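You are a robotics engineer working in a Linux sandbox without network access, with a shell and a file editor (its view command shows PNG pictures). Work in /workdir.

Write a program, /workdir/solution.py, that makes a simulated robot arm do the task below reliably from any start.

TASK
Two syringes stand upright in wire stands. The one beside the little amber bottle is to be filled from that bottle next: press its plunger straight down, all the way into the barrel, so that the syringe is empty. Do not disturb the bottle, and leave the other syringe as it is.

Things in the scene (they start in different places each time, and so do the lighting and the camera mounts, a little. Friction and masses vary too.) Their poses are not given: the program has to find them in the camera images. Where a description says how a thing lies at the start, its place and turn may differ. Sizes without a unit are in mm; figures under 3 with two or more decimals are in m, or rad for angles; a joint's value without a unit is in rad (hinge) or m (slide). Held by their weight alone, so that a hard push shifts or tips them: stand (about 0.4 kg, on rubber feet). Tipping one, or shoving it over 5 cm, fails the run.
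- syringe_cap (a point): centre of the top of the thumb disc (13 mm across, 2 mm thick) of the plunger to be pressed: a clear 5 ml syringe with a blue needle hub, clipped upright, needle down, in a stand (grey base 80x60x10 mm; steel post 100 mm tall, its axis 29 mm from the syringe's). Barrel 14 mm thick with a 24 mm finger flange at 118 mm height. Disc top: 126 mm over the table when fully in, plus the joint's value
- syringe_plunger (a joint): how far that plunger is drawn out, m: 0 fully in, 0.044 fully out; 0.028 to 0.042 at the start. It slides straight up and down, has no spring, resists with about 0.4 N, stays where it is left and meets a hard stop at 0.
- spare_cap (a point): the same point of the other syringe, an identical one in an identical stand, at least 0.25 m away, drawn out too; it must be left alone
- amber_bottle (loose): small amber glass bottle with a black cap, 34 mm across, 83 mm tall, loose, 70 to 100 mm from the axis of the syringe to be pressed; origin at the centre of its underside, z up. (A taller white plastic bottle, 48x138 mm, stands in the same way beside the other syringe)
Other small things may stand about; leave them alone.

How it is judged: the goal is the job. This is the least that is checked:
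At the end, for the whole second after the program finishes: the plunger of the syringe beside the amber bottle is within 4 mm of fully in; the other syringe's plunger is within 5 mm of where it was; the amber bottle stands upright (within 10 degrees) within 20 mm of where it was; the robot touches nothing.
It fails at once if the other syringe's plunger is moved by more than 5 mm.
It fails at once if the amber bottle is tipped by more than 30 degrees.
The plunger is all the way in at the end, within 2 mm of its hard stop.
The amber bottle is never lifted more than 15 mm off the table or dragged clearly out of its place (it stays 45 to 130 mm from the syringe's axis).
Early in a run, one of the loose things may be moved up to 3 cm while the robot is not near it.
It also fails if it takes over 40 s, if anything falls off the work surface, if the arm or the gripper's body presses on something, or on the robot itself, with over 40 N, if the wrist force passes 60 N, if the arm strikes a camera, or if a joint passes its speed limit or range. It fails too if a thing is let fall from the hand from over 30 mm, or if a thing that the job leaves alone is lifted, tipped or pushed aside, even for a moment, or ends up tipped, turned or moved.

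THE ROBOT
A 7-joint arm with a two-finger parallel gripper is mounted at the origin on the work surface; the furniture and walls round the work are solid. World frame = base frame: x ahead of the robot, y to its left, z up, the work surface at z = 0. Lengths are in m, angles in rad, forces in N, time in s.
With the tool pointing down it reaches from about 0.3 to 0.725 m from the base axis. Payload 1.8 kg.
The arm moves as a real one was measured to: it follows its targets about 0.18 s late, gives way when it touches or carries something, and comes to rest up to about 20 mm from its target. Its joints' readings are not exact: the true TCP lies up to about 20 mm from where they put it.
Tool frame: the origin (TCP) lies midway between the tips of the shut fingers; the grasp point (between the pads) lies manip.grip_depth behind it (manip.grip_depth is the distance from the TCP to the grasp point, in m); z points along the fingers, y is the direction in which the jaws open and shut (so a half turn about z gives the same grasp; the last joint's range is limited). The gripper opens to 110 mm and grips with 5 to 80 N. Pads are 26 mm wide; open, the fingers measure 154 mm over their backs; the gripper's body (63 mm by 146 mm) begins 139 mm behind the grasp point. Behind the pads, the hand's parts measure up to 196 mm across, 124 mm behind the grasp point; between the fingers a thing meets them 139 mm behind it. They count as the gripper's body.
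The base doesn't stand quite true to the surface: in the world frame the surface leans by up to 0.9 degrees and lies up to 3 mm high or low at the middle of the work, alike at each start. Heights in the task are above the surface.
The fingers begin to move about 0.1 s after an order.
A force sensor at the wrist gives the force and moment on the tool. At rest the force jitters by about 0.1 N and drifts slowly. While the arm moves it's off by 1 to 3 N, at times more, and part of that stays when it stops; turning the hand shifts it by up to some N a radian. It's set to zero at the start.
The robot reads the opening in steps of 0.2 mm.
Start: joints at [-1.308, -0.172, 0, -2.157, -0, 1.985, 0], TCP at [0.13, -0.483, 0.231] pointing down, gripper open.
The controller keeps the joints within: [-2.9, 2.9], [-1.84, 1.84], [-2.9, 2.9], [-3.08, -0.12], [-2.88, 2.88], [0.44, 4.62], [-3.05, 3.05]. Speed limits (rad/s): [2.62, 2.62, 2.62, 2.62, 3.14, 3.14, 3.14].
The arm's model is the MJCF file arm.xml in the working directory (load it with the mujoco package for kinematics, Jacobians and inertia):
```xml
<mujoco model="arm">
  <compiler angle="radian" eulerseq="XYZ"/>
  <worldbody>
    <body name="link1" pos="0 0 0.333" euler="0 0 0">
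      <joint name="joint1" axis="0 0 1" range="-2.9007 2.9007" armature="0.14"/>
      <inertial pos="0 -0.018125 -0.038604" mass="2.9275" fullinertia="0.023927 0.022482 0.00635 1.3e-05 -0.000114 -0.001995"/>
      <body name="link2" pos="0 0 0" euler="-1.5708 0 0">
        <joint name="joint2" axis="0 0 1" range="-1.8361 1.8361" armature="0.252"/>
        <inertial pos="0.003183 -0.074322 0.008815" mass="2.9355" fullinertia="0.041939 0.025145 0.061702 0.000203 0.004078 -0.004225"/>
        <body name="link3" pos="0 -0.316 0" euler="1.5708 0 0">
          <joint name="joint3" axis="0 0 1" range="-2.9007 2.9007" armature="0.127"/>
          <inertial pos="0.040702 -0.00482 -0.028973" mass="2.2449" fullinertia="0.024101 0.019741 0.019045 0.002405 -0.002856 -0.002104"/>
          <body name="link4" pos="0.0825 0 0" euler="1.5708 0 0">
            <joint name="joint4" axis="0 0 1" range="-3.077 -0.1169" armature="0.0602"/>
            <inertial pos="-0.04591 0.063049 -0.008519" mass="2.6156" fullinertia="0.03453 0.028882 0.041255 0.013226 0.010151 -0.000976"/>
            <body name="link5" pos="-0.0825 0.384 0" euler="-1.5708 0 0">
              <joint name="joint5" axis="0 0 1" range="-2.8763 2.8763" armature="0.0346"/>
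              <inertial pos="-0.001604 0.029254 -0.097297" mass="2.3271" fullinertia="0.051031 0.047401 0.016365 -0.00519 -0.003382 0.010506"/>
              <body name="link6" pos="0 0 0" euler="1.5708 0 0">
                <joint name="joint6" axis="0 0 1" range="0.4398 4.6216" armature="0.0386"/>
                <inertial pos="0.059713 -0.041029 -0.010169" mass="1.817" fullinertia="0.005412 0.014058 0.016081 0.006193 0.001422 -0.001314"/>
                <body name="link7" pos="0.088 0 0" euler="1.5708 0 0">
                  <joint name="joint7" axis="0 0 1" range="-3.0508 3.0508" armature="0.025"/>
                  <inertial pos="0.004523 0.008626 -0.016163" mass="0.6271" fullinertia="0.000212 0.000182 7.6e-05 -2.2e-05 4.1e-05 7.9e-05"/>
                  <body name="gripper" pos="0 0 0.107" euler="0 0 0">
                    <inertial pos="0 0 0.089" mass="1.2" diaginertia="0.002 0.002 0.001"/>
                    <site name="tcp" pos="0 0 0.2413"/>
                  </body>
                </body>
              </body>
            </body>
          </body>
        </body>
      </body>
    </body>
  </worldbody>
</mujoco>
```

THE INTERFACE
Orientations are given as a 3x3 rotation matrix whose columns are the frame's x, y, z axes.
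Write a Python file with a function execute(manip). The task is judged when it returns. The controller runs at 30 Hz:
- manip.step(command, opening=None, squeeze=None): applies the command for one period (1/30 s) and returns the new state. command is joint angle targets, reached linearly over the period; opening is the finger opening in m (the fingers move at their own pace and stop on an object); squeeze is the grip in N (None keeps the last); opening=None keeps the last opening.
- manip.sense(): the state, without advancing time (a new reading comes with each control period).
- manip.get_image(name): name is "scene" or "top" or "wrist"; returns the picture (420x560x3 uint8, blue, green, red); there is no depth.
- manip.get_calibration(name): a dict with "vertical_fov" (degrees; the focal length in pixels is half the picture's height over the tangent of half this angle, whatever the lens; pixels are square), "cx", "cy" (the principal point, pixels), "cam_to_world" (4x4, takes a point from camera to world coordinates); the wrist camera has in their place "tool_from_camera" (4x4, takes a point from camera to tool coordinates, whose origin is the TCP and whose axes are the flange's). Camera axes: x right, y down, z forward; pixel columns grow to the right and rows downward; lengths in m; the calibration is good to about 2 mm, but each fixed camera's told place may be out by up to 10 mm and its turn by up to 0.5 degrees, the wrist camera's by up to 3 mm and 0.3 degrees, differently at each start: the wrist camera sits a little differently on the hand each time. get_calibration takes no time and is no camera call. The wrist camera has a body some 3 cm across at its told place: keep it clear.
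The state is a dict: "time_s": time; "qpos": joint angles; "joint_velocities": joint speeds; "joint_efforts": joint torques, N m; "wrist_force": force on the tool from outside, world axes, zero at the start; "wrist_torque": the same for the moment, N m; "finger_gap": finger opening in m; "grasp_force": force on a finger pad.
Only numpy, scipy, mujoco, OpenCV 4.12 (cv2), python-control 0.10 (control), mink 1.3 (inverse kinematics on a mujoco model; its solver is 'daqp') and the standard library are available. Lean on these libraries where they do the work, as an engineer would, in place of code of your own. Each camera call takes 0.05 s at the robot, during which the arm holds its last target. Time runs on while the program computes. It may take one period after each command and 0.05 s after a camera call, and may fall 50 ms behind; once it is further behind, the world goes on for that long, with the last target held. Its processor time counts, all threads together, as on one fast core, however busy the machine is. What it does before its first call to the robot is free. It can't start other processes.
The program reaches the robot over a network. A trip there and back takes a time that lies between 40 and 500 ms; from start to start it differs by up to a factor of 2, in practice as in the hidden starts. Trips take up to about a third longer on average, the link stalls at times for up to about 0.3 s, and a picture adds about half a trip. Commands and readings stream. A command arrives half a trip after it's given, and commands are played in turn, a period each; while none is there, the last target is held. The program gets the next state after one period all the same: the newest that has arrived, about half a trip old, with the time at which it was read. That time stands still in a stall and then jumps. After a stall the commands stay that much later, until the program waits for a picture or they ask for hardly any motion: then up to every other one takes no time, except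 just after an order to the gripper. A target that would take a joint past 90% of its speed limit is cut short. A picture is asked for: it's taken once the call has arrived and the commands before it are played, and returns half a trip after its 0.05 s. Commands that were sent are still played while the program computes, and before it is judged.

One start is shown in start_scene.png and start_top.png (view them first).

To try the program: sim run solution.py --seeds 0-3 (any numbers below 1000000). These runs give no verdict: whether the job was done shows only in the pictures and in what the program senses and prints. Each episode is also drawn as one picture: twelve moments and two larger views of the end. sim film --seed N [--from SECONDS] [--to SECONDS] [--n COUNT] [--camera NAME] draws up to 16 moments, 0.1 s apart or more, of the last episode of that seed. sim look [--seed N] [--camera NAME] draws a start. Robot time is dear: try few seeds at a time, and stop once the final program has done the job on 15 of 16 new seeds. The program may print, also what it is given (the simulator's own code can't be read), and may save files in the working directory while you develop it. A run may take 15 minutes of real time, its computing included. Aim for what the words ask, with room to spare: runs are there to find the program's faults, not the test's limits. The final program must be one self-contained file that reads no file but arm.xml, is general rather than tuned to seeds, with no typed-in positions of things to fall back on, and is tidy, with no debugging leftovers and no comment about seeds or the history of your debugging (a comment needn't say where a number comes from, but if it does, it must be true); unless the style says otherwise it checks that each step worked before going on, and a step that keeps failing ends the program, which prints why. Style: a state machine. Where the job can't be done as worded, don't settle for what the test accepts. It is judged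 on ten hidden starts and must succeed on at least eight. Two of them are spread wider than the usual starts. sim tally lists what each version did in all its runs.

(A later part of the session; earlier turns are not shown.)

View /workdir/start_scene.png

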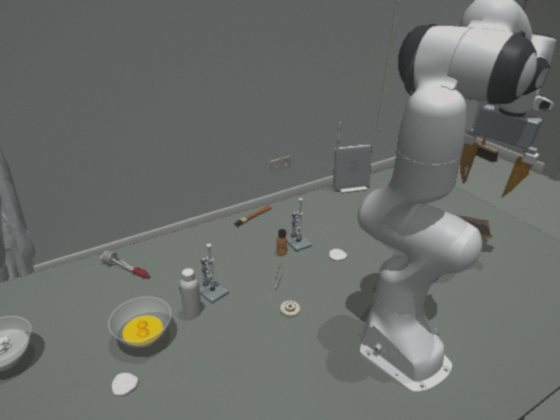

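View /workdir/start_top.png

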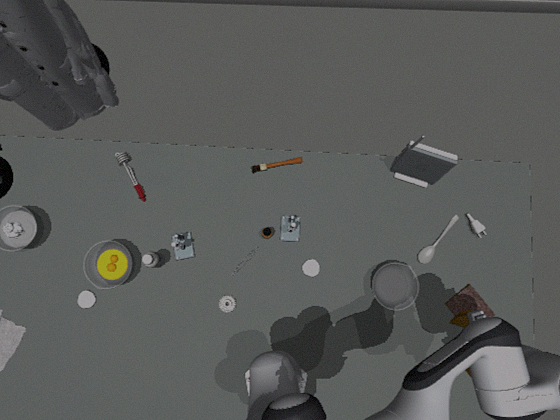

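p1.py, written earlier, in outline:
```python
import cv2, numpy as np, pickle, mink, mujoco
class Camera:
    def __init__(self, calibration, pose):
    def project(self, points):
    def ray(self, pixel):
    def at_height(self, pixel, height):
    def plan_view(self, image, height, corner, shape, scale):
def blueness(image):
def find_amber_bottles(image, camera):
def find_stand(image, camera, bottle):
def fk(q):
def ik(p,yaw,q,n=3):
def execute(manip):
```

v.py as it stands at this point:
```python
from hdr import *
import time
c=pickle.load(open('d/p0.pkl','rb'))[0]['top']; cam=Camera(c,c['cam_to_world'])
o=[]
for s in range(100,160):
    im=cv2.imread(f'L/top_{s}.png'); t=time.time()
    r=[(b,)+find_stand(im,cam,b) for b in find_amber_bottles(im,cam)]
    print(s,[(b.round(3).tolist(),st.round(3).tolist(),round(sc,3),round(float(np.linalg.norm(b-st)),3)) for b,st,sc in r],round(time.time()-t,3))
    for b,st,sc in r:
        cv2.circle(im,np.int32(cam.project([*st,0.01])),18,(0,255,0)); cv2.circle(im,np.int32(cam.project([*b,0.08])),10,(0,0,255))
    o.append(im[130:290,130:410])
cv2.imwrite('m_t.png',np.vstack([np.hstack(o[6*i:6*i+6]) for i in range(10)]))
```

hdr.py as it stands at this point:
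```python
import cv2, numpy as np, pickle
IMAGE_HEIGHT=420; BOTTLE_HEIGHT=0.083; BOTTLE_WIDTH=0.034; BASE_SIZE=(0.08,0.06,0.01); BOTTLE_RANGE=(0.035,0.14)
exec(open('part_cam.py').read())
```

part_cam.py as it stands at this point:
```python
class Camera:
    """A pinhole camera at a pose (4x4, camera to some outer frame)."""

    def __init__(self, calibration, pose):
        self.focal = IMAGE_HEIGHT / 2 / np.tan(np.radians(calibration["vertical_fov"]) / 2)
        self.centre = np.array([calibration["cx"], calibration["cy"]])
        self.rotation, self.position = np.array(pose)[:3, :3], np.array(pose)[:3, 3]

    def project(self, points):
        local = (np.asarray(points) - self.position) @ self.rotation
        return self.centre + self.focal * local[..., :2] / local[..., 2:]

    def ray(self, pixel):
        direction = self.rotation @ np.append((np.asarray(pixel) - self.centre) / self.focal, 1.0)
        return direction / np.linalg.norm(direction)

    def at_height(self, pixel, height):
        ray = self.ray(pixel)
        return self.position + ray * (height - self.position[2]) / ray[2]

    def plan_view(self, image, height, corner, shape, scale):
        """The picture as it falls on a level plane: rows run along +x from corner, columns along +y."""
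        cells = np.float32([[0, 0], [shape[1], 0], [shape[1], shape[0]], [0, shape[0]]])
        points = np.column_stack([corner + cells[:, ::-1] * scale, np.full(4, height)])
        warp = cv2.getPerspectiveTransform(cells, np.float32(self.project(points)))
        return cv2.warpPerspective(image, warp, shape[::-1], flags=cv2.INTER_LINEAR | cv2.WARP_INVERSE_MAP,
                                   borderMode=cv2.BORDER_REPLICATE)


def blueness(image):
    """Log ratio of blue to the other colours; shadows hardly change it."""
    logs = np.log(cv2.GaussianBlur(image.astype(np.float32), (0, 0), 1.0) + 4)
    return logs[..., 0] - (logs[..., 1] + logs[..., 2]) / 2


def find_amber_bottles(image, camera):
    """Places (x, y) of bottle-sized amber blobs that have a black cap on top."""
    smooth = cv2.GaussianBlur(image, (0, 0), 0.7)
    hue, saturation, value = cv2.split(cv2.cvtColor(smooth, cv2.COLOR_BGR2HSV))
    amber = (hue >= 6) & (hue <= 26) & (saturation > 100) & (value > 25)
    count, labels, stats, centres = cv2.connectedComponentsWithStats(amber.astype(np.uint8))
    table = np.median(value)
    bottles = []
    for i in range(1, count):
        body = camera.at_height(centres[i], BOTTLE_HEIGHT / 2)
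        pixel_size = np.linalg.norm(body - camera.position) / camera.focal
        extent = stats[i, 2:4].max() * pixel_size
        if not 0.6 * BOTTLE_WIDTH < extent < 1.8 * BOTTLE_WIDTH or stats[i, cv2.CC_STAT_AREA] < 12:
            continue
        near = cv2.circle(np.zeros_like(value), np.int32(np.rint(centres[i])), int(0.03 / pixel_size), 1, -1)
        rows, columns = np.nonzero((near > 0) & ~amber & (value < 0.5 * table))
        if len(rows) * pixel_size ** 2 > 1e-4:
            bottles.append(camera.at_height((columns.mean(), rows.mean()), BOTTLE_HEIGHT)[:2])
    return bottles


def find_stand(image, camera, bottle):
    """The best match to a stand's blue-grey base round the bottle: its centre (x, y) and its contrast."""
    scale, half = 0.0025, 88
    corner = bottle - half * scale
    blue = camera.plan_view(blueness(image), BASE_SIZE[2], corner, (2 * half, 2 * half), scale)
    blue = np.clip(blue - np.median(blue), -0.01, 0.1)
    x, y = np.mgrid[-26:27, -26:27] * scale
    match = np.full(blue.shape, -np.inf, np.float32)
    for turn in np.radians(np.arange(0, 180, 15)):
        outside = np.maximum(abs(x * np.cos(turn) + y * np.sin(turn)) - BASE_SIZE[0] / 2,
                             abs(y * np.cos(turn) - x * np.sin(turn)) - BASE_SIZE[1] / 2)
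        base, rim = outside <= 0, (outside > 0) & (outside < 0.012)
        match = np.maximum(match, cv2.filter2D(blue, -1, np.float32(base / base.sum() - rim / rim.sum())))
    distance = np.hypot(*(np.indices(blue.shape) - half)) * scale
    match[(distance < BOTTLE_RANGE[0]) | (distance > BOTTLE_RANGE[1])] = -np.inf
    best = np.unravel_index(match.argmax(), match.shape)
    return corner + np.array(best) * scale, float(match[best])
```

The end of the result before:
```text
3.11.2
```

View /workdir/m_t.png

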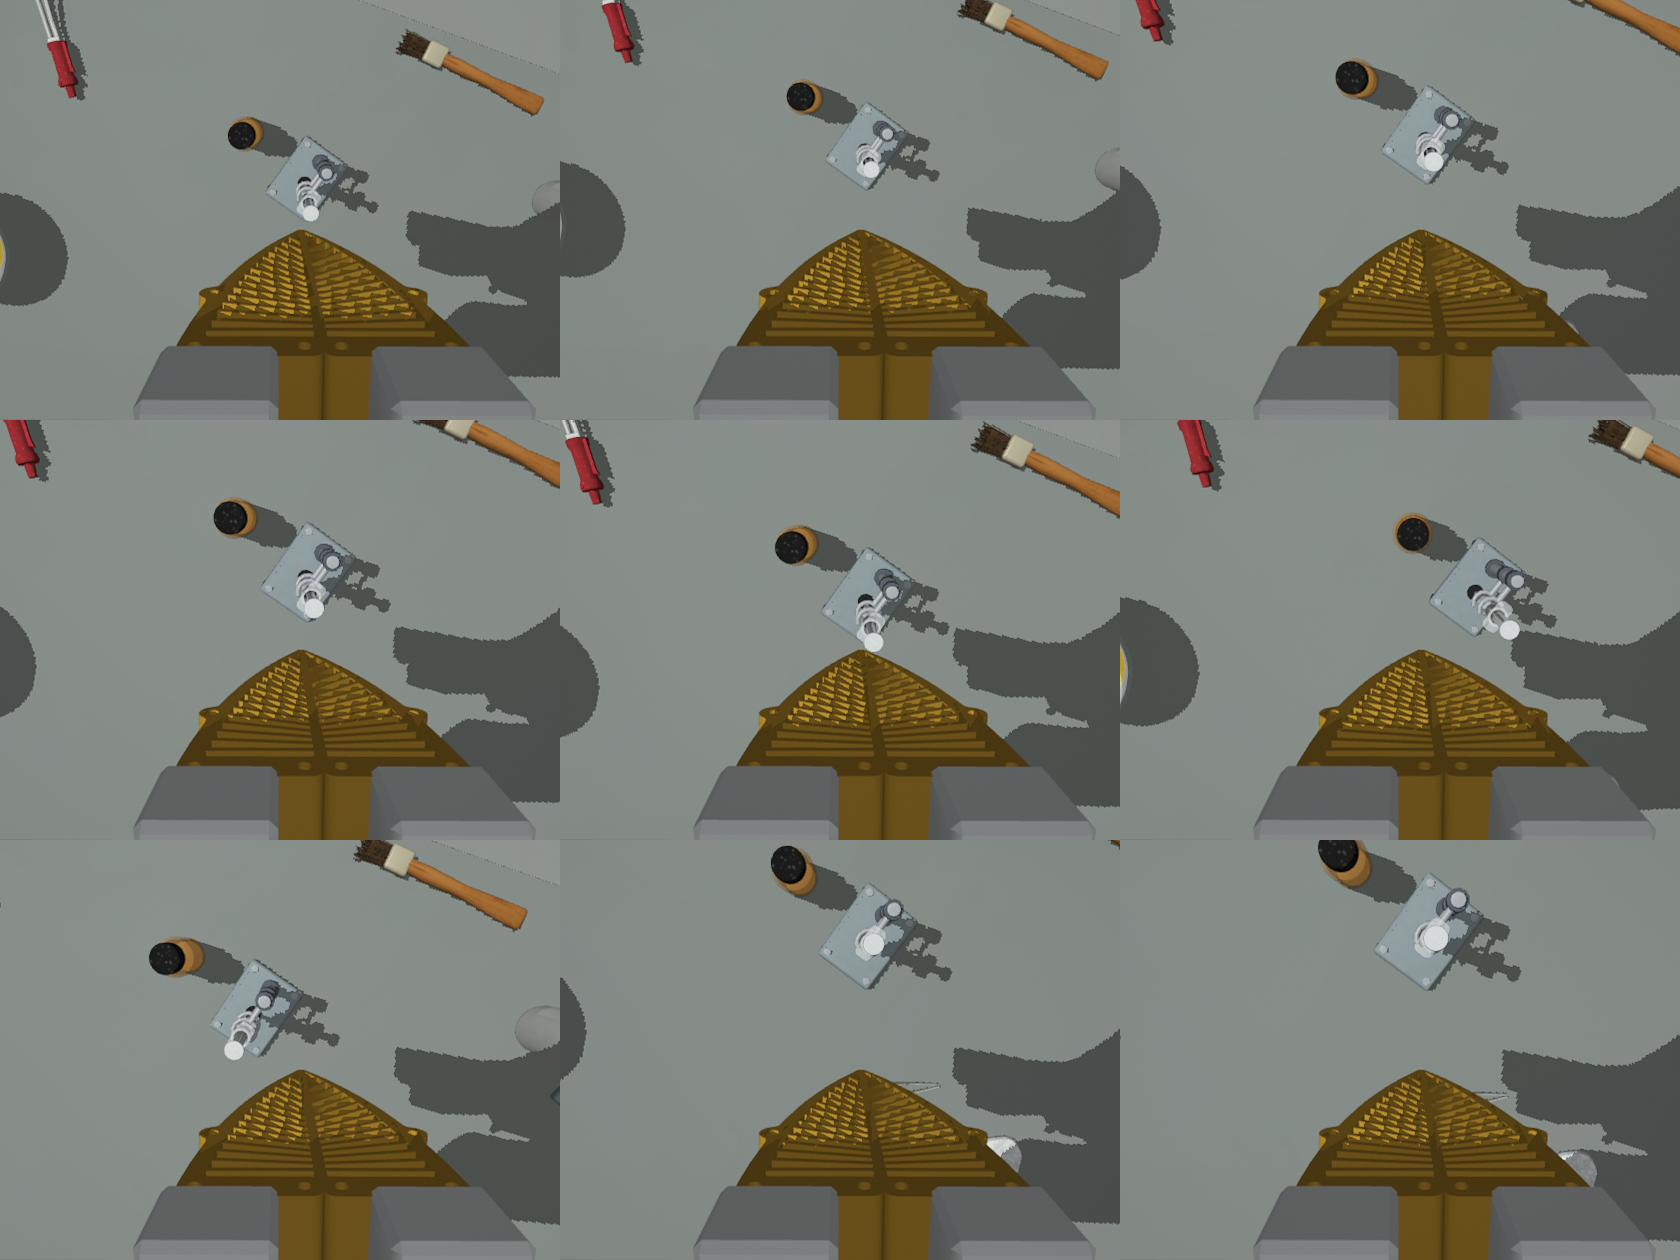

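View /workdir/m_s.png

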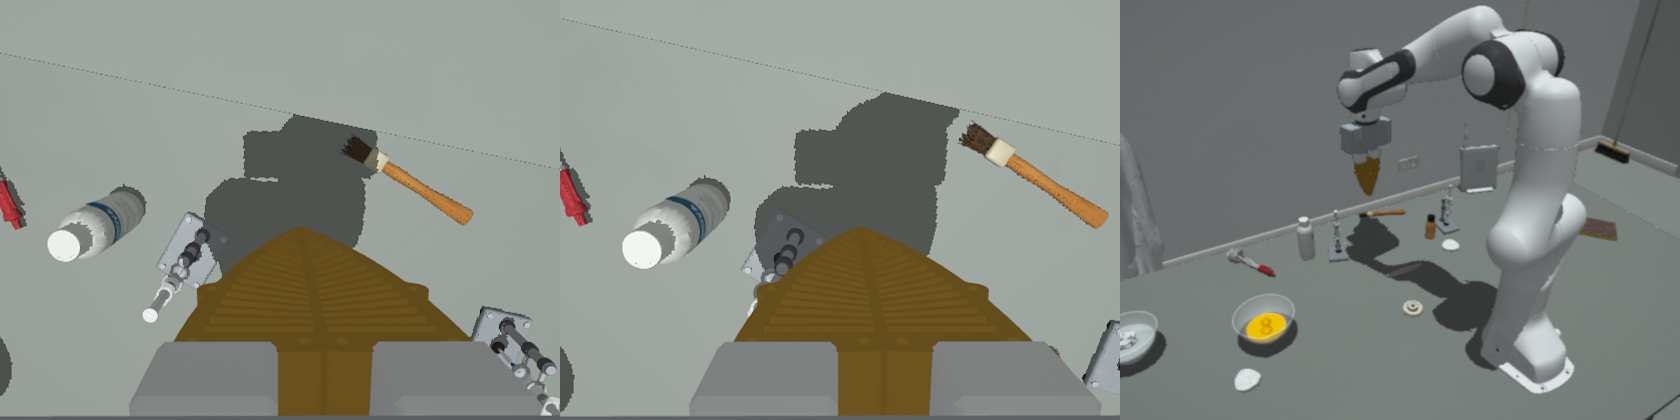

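```bash
cd /workdir; cat > pl.py <<'E'
import cv2,numpy as np,pickle,matplotlib; matplotlib.use('Agg'); import matplotlib.pyplot as plt
cal,b,st,shots,log,top,sc=pickle.load(open('d/p1_519_157.pkl','rb'))
c=np.array([l[0] for l in log]); q=np.array([l[1]['qpos'] for l in log]); t=np.array([l[1]['time_s'] for l in log]); f=np.array([l[1]['wrist_force'] for l in log])
fig,ax=plt.subplots(8,1,figsize=(18,18))
k=slice(80,None)
for j in range(7): ax[j].plot(t[k],c[k,j]); ax[j].plot(t[k],q[k,j]); ax[j].grid()
ax[7].plot(t[k],f[k]); plt.tight_layout(); plt.savefig('m_s.png',dpi=90)
print(t[:20],np.diff(t).max())
pts=[(310,213),(310,170),(313,161),(314,188),(313,222),(389,209),(233,210),(313,103),(316,98)]
a=[cv2.resize(s[0][p[1]-60:p[1]+30,p[0]-45:p[0]+45],None,fx=6,fy=6,interpolation=cv2.INTER_NEAREST) for s,p in zip(shots,pts)]
cv2.imwrite('m_t.png',np.vstack([np.hstack(a[3*i:3*i+3]) for i in range(3)]))
E
python pl.py
```

View /workdir/m_t.png

View /workdir/m_s.png

```text
[0.1583 0.1917 0.225  0.2667 0.2917 0.325  0.3583 0.3917 0.425  0.4583
 0.5    0.5333 0.5667 0.5917 0.625  0.6583 0.7    0.725  0.7583 0.7917] 0.40830000000000055
```

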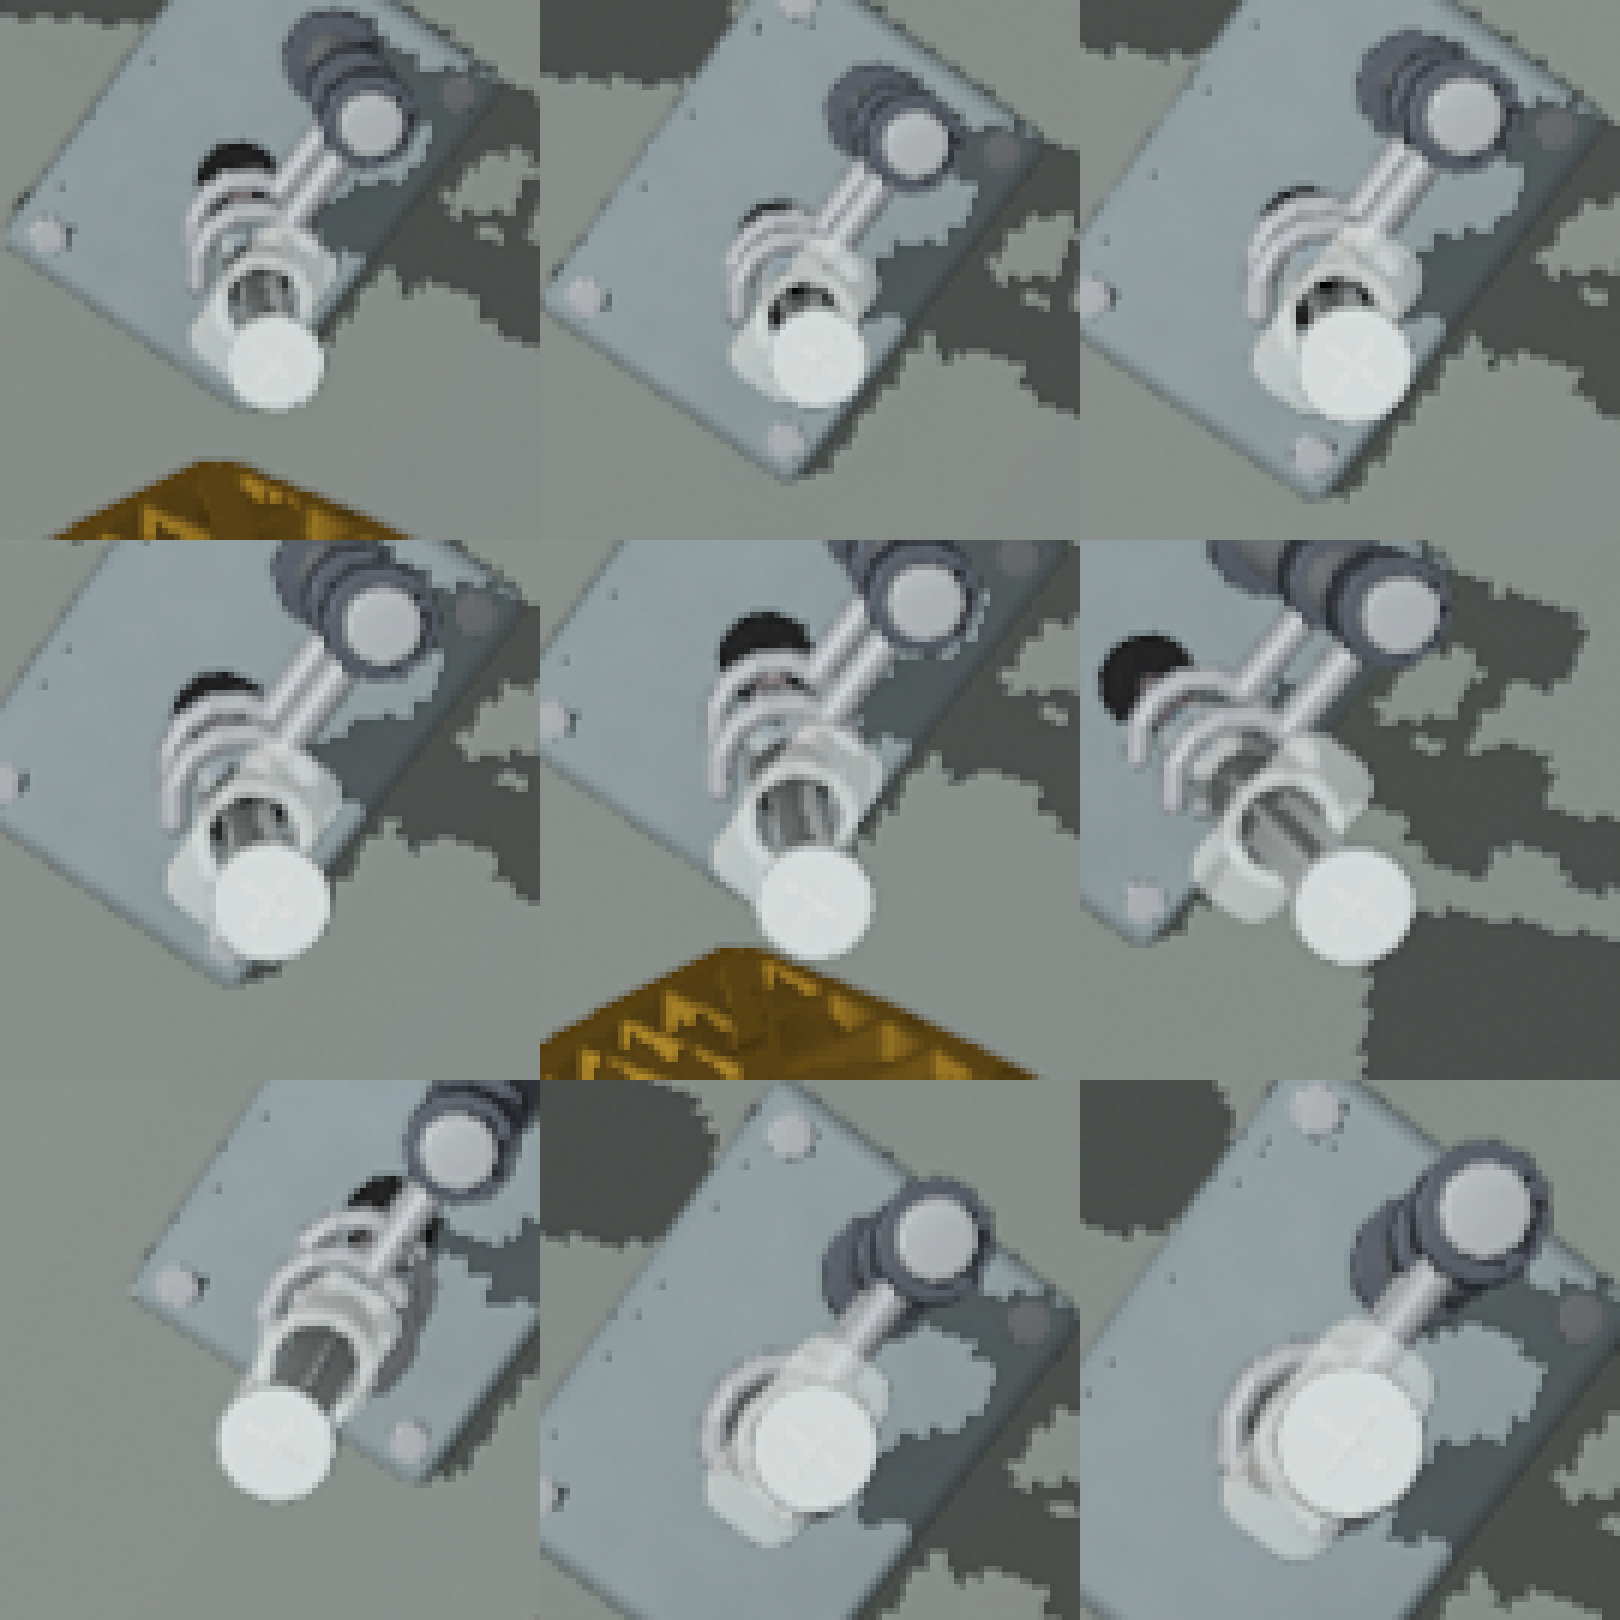

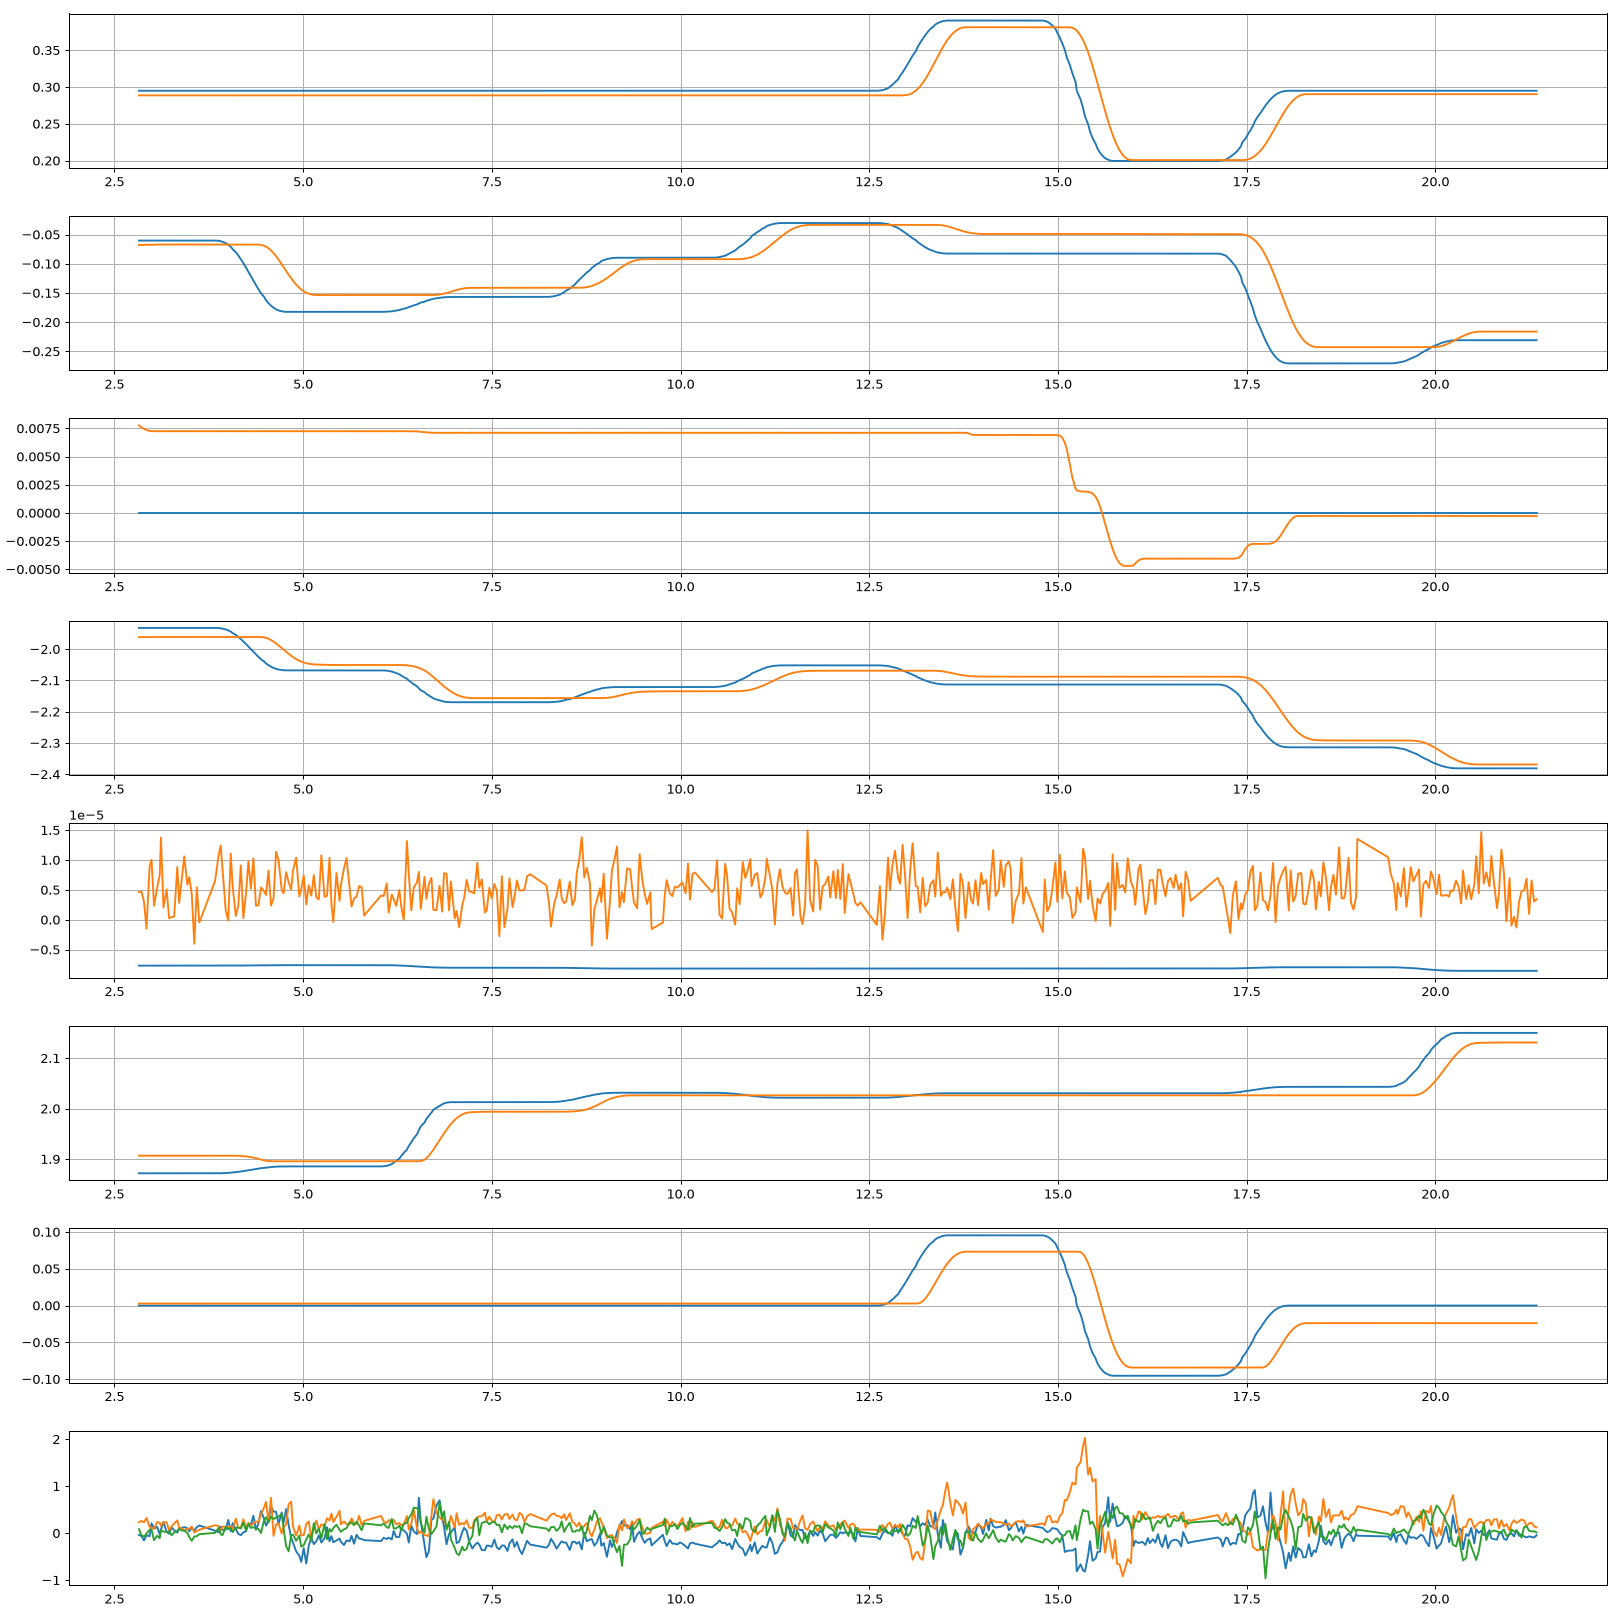

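```bash
cd /workdir; (for s in $(seq 160 259); do f=$(sim look --seed $s --camera top | awk '{print $2}'); mv $f L/top_$s.png; done); cat > v2.py <<'E'
from hdr import *
import matplotlib; matplotlib.use('Agg'); import matplotlib.pyplot as plt
c=pickle.load(open('d/p0.pkl','rb'))[0]['top']; camera=Camera(c,c['cam_to_world'])
R=[];crops=[]
for s in range(100,260):
    image=cv2.imread(f'L/top_{s}.png')
    smooth = cv2.GaussianBlur(image, (0, 0), 0.7)
    hue, saturation, value = cv2.split(cv2.cvtColor(smooth, cv2.COLOR_BGR2HSV))
    amber = (hue >= 6) & (hue <= 26) & (saturation > 90) & (value > 25)
    count, labels, stats, centres = cv2.connectedComponentsWithStats(amber.astype(np.uint8))
    for i in range(1, count):
        body = camera.at_height(centres[i], BOTTLE_HEIGHT / 2)
        ps = np.linalg.norm(body - camera.position) / camera.focal
        extent = stats[i, 2:4].max() * ps
        if not 0.6 * BOTTLE_WIDTH < extent < 1.8 * BOTTLE_WIDTH or stats[i, 4] < 12 or not .25<np.hypot(*body[:2])<.85: continue
        u,v=np.int32(centres[i])
        if min(u,v)<20 or u>540 or v>400: continue
        loc=np.median(value[v-15:v+16,u-15:u+16])
        warm=(smooth[...,2].astype(float)-smooth[...,0])
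        cap=cv2.GaussianBlur(smooth.astype(np.float32),(0,0),1.2)[v-7:v+8,u-7:u+8]
        k=np.unravel_index(cap.max(2).argmin(),(15,15)); cc=cap[k]
        R.append((s,extent,np.percentile(warm[labels==i],80)/loc,cc.max()/loc,(cc[2]-cc[0])/loc)); crops.append(image[v-15:v+15,u-15:u+15])
R=np.array(R); print(len(R))
fig,ax=plt.subplots(1,3,figsize=(18,6)); ax[0].scatter(R[:,2],R[:,3],c=R[:,4]); ax[1].scatter(R[:,2],R[:,4]); ax[2].scatter(R[:,2],R[:,1]); plt.savefig('m_s.png',dpi=80)
o=[cv2.resize(crops[i],None,fx=3,fy=3) for i in np.argsort(R[:,2])]
for a,r in zip(o,np.sort(R[:,2])): cv2.putText(a,f'{r:.2f}',(0,12),0,0.4,(255,255,255))
o+=[o[0]*0]*(-len(o)%20)
cv2.imwrite('m_t.png',np.vstack([np.hstack(o[i:i+20]) for i in range(0,len(o),20)]))
E
python v2.py
```

View /workdir/m_t.png

View /workdir/m_s.png

```text
351
```

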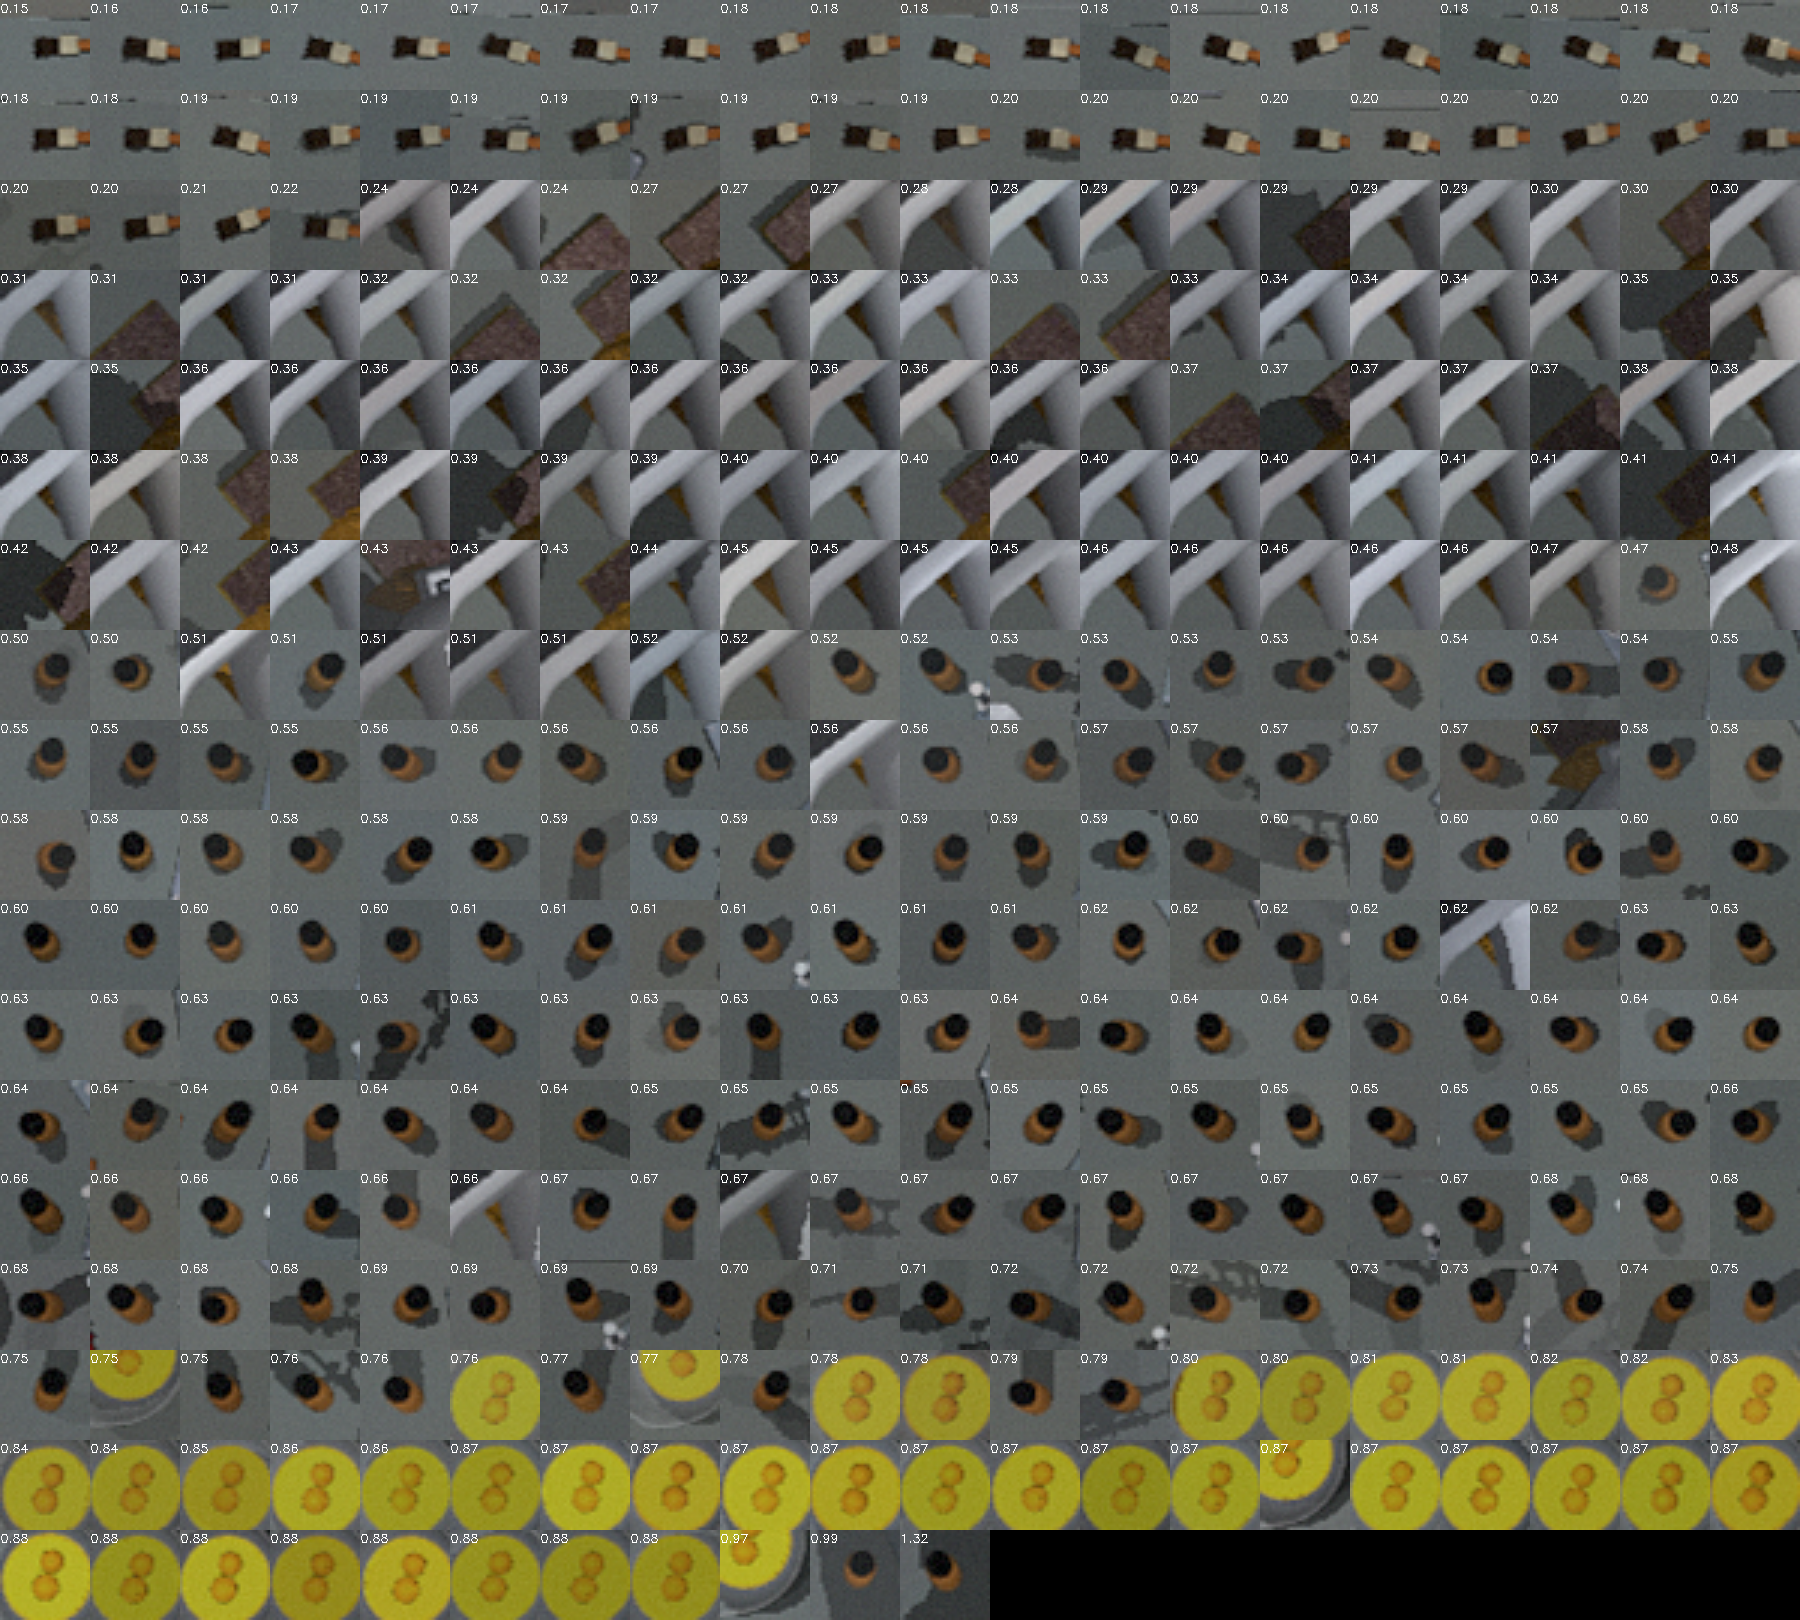

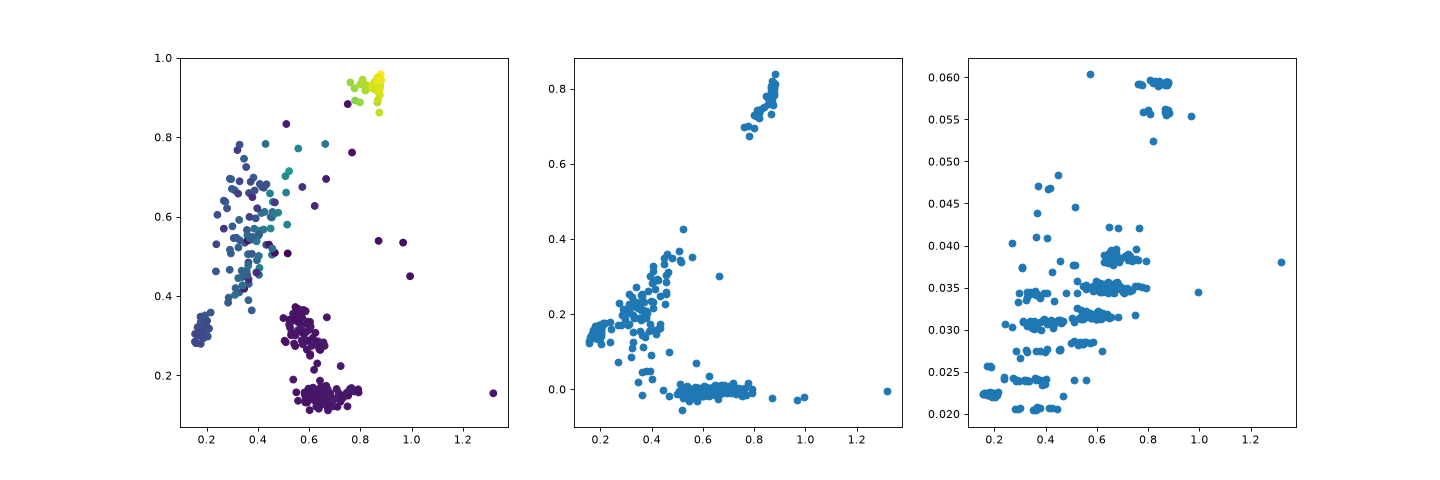

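```bash
cd /workdir; python - <<'E'
s=open('part_cam.py').read()
a=s.index('def find_amber_bottles'); b=s.index('def find_stand')
s=s[:a]+'''def find_amber_bottles(image, camera):
    """Bottle-sized amber blobs with a black cap, as pairs of place (x, y) and likeness."""
    smooth = cv2.GaussianBlur(image, (0, 0), 0.7)
    hue, saturation, value = cv2.split(cv2.cvtColor(smooth, cv2.COLOR_BGR2HSV))
    amber = (hue >= 6) & (hue <= 26) & (saturation > 90) & (value > 20)
    count, labels, stats, centres = cv2.connectedComponentsWithStats(amber.astype(np.uint8))
    warm = smooth[..., 2].astype(float) - smooth[..., 0]
    coarse = cv2.GaussianBlur(smooth.astype(np.float32), (0, 0), 1.2)
    bottles = []
    for i in range(1, count):
        body = camera.at_height(centres[i], BOTTLE_HEIGHT / 2)
        pixel_size = np.linalg.norm(body - camera.position) / camera.focal
        extent = stats[i, 2:4].max() * pixel_size
        if not 0.5 * BOTTLE_WIDTH < extent < 1.6 * BOTTLE_WIDTH or stats[i, cv2.CC_STAT_AREA] < 8:
            continue
        distance = np.hypot(*(np.indices(value.shape).T - centres[i][::-1]).T) * pixel_size
        surroundings = np.median(value[distance < 0.055])
        row, column = np.unravel_index(np.where(distance < 0.025, coarse.max(axis=2), np.inf).argmin(), value.shape)
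        cap = coarse[row, column] / surroundings
        warmth = np.percentile(warm[labels == i], 80) / surroundings
        if warmth > 0.33 and cap.max() < 0.65 and abs(cap[2] - cap[0]) < 0.1:
            bottles.append((camera.at_height((column, row), BOTTLE_HEIGHT)[:2], min(warmth, 0.6) - cap.max()))
    return bottles


'''+s[b:]+'''

def find_circles(view, near, diameter, spread, height_spread):
    """Plain level circles of this diameter near a point, best first, as pairs of pixel and score.

    Only the direction of the edges counts, not their sign, since a shadow can turn the contrast over.
    """
    image, camera = view
    scale = 0.0005
    half = int((spread + diameter) / scale)
    corner = near[:2] - half * scale
    plan = camera.plan_view(np.log(image + np.float32(10)), near[2], corner, (2 * half, 2 * half), scale)
    plan = cv2.GaussianBlur(plan, (0, 0), 0.8)
    d_row, d_column = (cv2.Sobel(plan, -1, *order, scale=1 / 8) for order in ((0, 1), (1, 0)))
    along, across, mixed = ((a * b).mean(axis=2) for a, b in ((d_row, d_row), (d_column, d_column), (d_row, d_column)))
    weight = 1 / (along + across + EDGE_CONTRAST ** 2)
    cosine, sine, edge = (along - across) * weight, 2 * mixed * weight, (along + across) * weight

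    nominal = diameter / 2 / scale
    slack = nominal * height_spread / (camera.position[2] - near[2])
    radii = np.linspace(nominal - slack, nominal + slack, 5)
    size = int(radii[-1]) + 3
    rows, columns = np.mgrid[-size:size + 1, -size:size + 1].astype(np.float32)
    distance, angle = np.hypot(rows, columns), np.arctan2(columns, rows)
    scores = []
    for radius in radii:
        ring = np.exp(-0.5 * ((distance - radius) / 0.8) ** 2)
        ring /= ring.sum()
        inside = distance < radius - 3.5
        scores.append(cv2.filter2D(cosine, -1, ring * np.cos(2 * angle))
                      + cv2.filter2D(sine, -1, ring * np.sin(2 * angle))
                      - cv2.filter2D(edge, -1, np.float32(0.5 * inside / inside.sum())))
    score = np.max(scores, axis=0)
    peaks = (score == cv2.dilate(score, np.ones((9, 9)))) & (score > MIN_CIRCLE_SCORE)
    peaks &= np.hypot(*(np.indices(score.shape) - half)) * scale < spread
    circles = []
    for row, column in np.argwhere(peaks):
        lines = score[row - 1:row + 2, column], score[row, column - 1:column + 2]
        shift = [(c - a) / (2 * (2 * b - a - c) + 1e-9) for a, b, c in lines]
        point = np.append(corner + (np.array([row, column]) + shift) * scale, near[2])
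        circles.append((camera.project(point), float(score[row, column])))
    return sorted(circles, key=lambda circle: -circle[1])[:4]


def triangulate(cameras, pixels):
    """The point nearest to the pixels' rays, and its largest distance from one of them."""
    normals = [np.eye(3) - np.outer(ray, ray) for ray in map(Camera.ray, cameras, pixels)]
    point = np.linalg.solve(sum(normals), sum(n @ camera.position for n, camera in zip(normals, cameras)))
    return point, max(np.linalg.norm(n @ (point - camera.position)) for n, camera in zip(normals, cameras))
'''
open('part_cam.py','w').write(s)
E
sed -i 's/^IMAGE_HEIGHT/EDGE_CONTRAST=0.02; MIN_CIRCLE_SCORE=0.15; IMAGE_HEIGHT/' hdr.py
cat > v.py <<'E'
from hdr import *
import time
c=pickle.load(open('d/p0.pkl','rb'))[0]['top']; cam=Camera(c,c['cam_to_world'])
A=[]
for s in range(100,260):
    im=cv2.imread(f'L/top_{s}.png'); t=time.time()
    r=[(b,l)+find_stand(im,cam,b) for b,l in find_amber_bottles(im,cam)]
    r.sort(key=lambda x:-x[1]-10*x[3])
    if len(r)!=1 or r[0][3]<0.04 or r[0][1]<0.15: print(s,[(b.round(3).tolist(),round(float(l),2),st.round(3).tolist(),round(sc,3)) for b,l,st,sc in r],round(time.time()-t,3))
    if r: A.append([*r[0][2],np.hypot(*r[0][2]),np.linalg.norm(r[0][0]-r[0][2])])
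print(np.min(A,0),np.max(A,0))
E
python v.py
cat > v3.py <<'E'
from hdr import *
import p1,time
np.set_printoptions(precision=4,suppress=True)
cal,b,st,shots,log,top,sc=pickle.load(open('d/p1_519_157.pkl','rb'))
V=[(s[0],Camera(cal['wrist'],p1.fk(s[1]['qpos'])@cal['wrist']['tool_from_camera'])) for s in shots]
P={}
for name,h,d in (('disc',.161,.013),('post',.1,.010)):
    px=[]
    for v in V:
        t=time.time(); c=find_circles(v,np.array([*st,h]),d,0.05,0.03); print([(p.round(1).tolist(),round(s,2)) for p,s in c],round(time.time()-t,3)); px.append(c[0][0])
    X,e=triangulate([v[1] for v in V],px); print(name,X,e); P[name]=px
    print(np.array([v[1].at_height(p,X[2])-X for v,p in zip(V,px)])[:,:2]*1000)
for i,j in ((5,6),(4,5),(4,6),(4,7),(0,1),(0,6)):
    a,b=[triangulate([V[i][1],V[j][1]],[P[n][i],P[n][j]]) for n in P]; print(i,j,a,b,a[0][2]-b[0][2],np.linalg.norm((a[0]-b[0])[:2]))
E
python v3.py
```

```text
125 [([0.574, 0.324], 0.24, [0.574, 0.237], 0.056), ([0.356, 0.42], 0.05, [0.419, 0.545], 0.006)] 0.07
133 [([0.637, 0.253], 0.25, [0.622, 0.17], 0.046), ([0.012, -0.555], -0.15, [-0.023, -0.423], 0.033)] 0.069
135 [([0.565, 0.149], 0.31, [0.57, 0.067], 0.07), ([0.028, -0.51], -0.07, [0.008, -0.392], 0.027)] 0.093
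151 [([0.488, -0.038], 0.15, [0.523, -0.1], 0.036), ([0.236, -0.514], -0.21, [0.119, -0.589], 0.011)] 0.081
157 [([0.533, -0.085], 0.47, [0.518, -0.158], 0.039), ([0.005, -0.505], -0.02, [-0.015, -0.397], 0.033)] 0.079
171 [([0.346, 0.365], 0.38, [0.351, 0.288], 0.049), ([0.321, 0.435], -0.04, [0.346, 0.297], 0.032)] 0.085
183 [([0.585, -0.09], 0.23, [0.548, -0.173], 0.039)] 0.038
184 [([0.413, 0.207], 0.33, [0.406, 0.12], 0.037)] 0.064
190 [([0.436, 0.258], -0.04, [0.441, 0.181], 0.054)] 0.051
191 [([0.471, -0.004], 0.43, [0.446, -0.084], 0.039)] 0.063
198 [([0.486, 0.395], 0.47, [0.461, 0.315], 0.071), ([0.039, -0.511], -0.08, [0.012, -0.396], 0.026)] 0.085
201 [([0.519, 0.273], 0.49, [0.507, 0.195], 0.037)] 0.064
205 [([0.641, 0.287], 0.43, [0.604, 0.204], 0.057), ([0.236, -0.526], -0.23, [0.108, -0.583], 0.012)] 0.1
218 [([0.354, 0.329], 0.44, [0.404, 0.256], 0.069), ([0.05, -0.541], -0.08, [0.017, -0.406], 0.031)] 0.092
227 [([0.45, -0.079], 0.26, [0.49, -0.154], 0.047), ([0.013, -0.517], -0.18, [-0.024, -0.392], 0.016)] 0.073
237 [([0.493, 0.224], 0.45, [0.511, 0.137], 0.073), ([-0.018, -0.518], -0.06, [-0.038, -0.38], 0.022)] 0.079
241 [([0.367, -0.121], 0.46, [0.364, -0.198], 0.068), ([0.002, -0.537], -0.17, [-0.043, -0.407], 0.029)] 0.105
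257 [([0.507, -0.124], 0.41, [0.542, -0.199], 0.037)] 0.06
258 [([0.643, -0.034], 0.44, [0.608, -0.104], 0.048), ([0.01, -0.535], -0.02, [-0.015, -0.397], 0.025)] 0.08
[ 0.32244793 -0.35367924  0.39345929  0.06823672] [0.66864456 0.35389435 0.72720223 0.09572095]
[([310.3, 213.2], 0.84), ([287.3, 145.6], 0.4), ([326.5, 173.1], 0.35), ([274.7, 164.1], 0.26)] 0.068
[([310.9, 169.5], 0.81), ([286.9, 112.0], 0.4), ([327.5, 133.8], 0.35), ([324.0, 131.0], 0.27)] 0.067
[([313.2, 161.5], 0.81), ([284.3, 97.2], 0.42), ([331.9, 120.1], 0.34), ([369.1, 132.6], 0.28)] 0.066
[([313.6, 188.1], 0.81), ([283.7, 114.5], 0.46), ([332.5, 141.8], 0.36), ([360.7, 179.4], 0.28)] 0.066
[([313.4, 222.3], 0.87), ([284.1, 139.0], 0.46), ([330.4, 169.3], 0.35), ([286.9, 222.8], 0.27)] 0.066
[([389.1, 209.5], 0.92), ([393.6, 159.0], 0.34), ([373.9, 147.7], 0.29), ([321.4, 149.1], 0.26)] 0.066
[([233.2, 210.4], 0.88), ([230.8, 130.8], 0.42), ([280.9, 165.4], 0.41), ([264.6, 161.3], 0.37)] 0.065
[([313.2, 103.8], 0.75), ([334.0, 92.8], 0.43), ([283.2, 56.4], 0.41), ([334.0, 68.3], 0.36)] 0.066
[([315.4, 97.8], 0.73), ([280.2, 47.3], 0.43), ([338.4, 58.5], 0.41), ([336.6, 88.8], 0.39)] 0.065
disc [0.518  0.1444 0.1567] 0.002637192425672792
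[[ 1.0832 -1.8461]
 [ 1.2722 -2.1179]
 [ 0.0352 -0.075 ]
 [-0.3492  0.4004]
 [-0.5753  0.2006]
 [ 0.1876  0.6418]
 [-0.9524 -0.233 ]
 [ 0.1522  0.6178]
 [-0.9348  2.4764]]
[([326.2, 173.1], 0.93), ([312.5, 214.1], 0.4), ([322.7, 189.2], 0.36), ([311.0, 172.5], 0.33)] 0.063
[([326.9, 133.5], 0.92), ([312.4, 171.2], 0.38), ([325.3, 155.6], 0.33), ([310.2, 138.3], 0.28)] 0.065
[([331.3, 119.8], 0.92), ([352.9, 140.4], 0.36), ([315.9, 162.5], 0.35), ([312.1, 158.9], 0.31)] 0.064
[([332.1, 141.7], 0.92), ([316.2, 189.7], 0.38), ([289.1, 111.5], 0.35), ([329.6, 163.4], 0.33)] 0.064
[([331.5, 172.0], 0.93), ([314.7, 224.8], 0.39), ([353.7, 180.8], 0.39), ([310.2, 207.1], 0.34)] 0.063
[([396.7, 160.9], 0.93), ([392.1, 208.5], 0.38), ([415.2, 188.6], 0.37), ([388.4, 212.6], 0.36)] 0.063
[([263.5, 161.3], 0.91), ([240.5, 196.5], 0.52), ([280.9, 164.2], 0.5), ([234.9, 212.9], 0.38)] 0.063
[([333.3, 68.9], 0.93), ([328.8, 108.9], 0.39), ([335.3, 92.7], 0.37), ([315.5, 106.1], 0.33)] 0.063
[([337.7, 59.1], 0.92), ([337.9, 88.0], 0.49), ([287.4, 44.1], 0.39), ([360.4, 100.3], 0.36)] 0.064
post [0.5472 0.1342 0.1005] 0.0027633656472590864
[[ 1.054  -2.0253]
 [ 1.3257 -2.1221]
 [ 0.0825 -0.1007]
 [-0.3683  0.3892]
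 [-0.6024  0.3247]
 [ 0.2911  0.6229]
 [-1.2445 -0.3616]
 [ 0.2096  0.6505]
 [-0.8338  2.6598]]
5 6 (array([0.5173, 0.1444, 0.1555]), np.float64(0.0006577593499995589)) (array([0.5466, 0.1341, 0.0991]), np.float64(0.0008757655169092962)) 0.056382492120451405 0.031024400081671705
4 5 (array([0.5177, 0.1448, 0.1566]), np.float64(0.00042392199626531445)) (array([0.5471, 0.1349, 0.1016]), np.float64(0.00045946350046042133)) 0.0550660395946386 0.030964347410939664
4 6 (array([0.5167, 0.1442, 0.1549]), np.float64(0.00021298054178276826)) (array([0.5459, 0.1339, 0.0971]), np.float64(0.00036822727828001773)) 0.057825249727646647 0.03091925434735796
4 7 (array([0.5181, 0.1451, 0.1598]), np.float64(8.462562030666517e-05)) (array([0.547 , 0.1352, 0.1044]), np.float64(2.8582712639642442e-05)) 0.05532888036821512 0.03058236556367514
0 1 (array([0.5193, 0.1425, 0.1579]), np.float64(0.00015649590757858738)) (array([0.5485, 0.1325, 0.1035]), np.float64(8.476534132884357e-05)) 0.054414657594251514 0.030887873173673443
0 6 (array([0.5207, 0.1439, 0.1684]), np.float64(0.0006230948557259169)) (array([0.5486, 0.1341, 0.1152]), np.float64(0.0008749272925386988)) 0.05319645862900911 0.029673850147214412
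```

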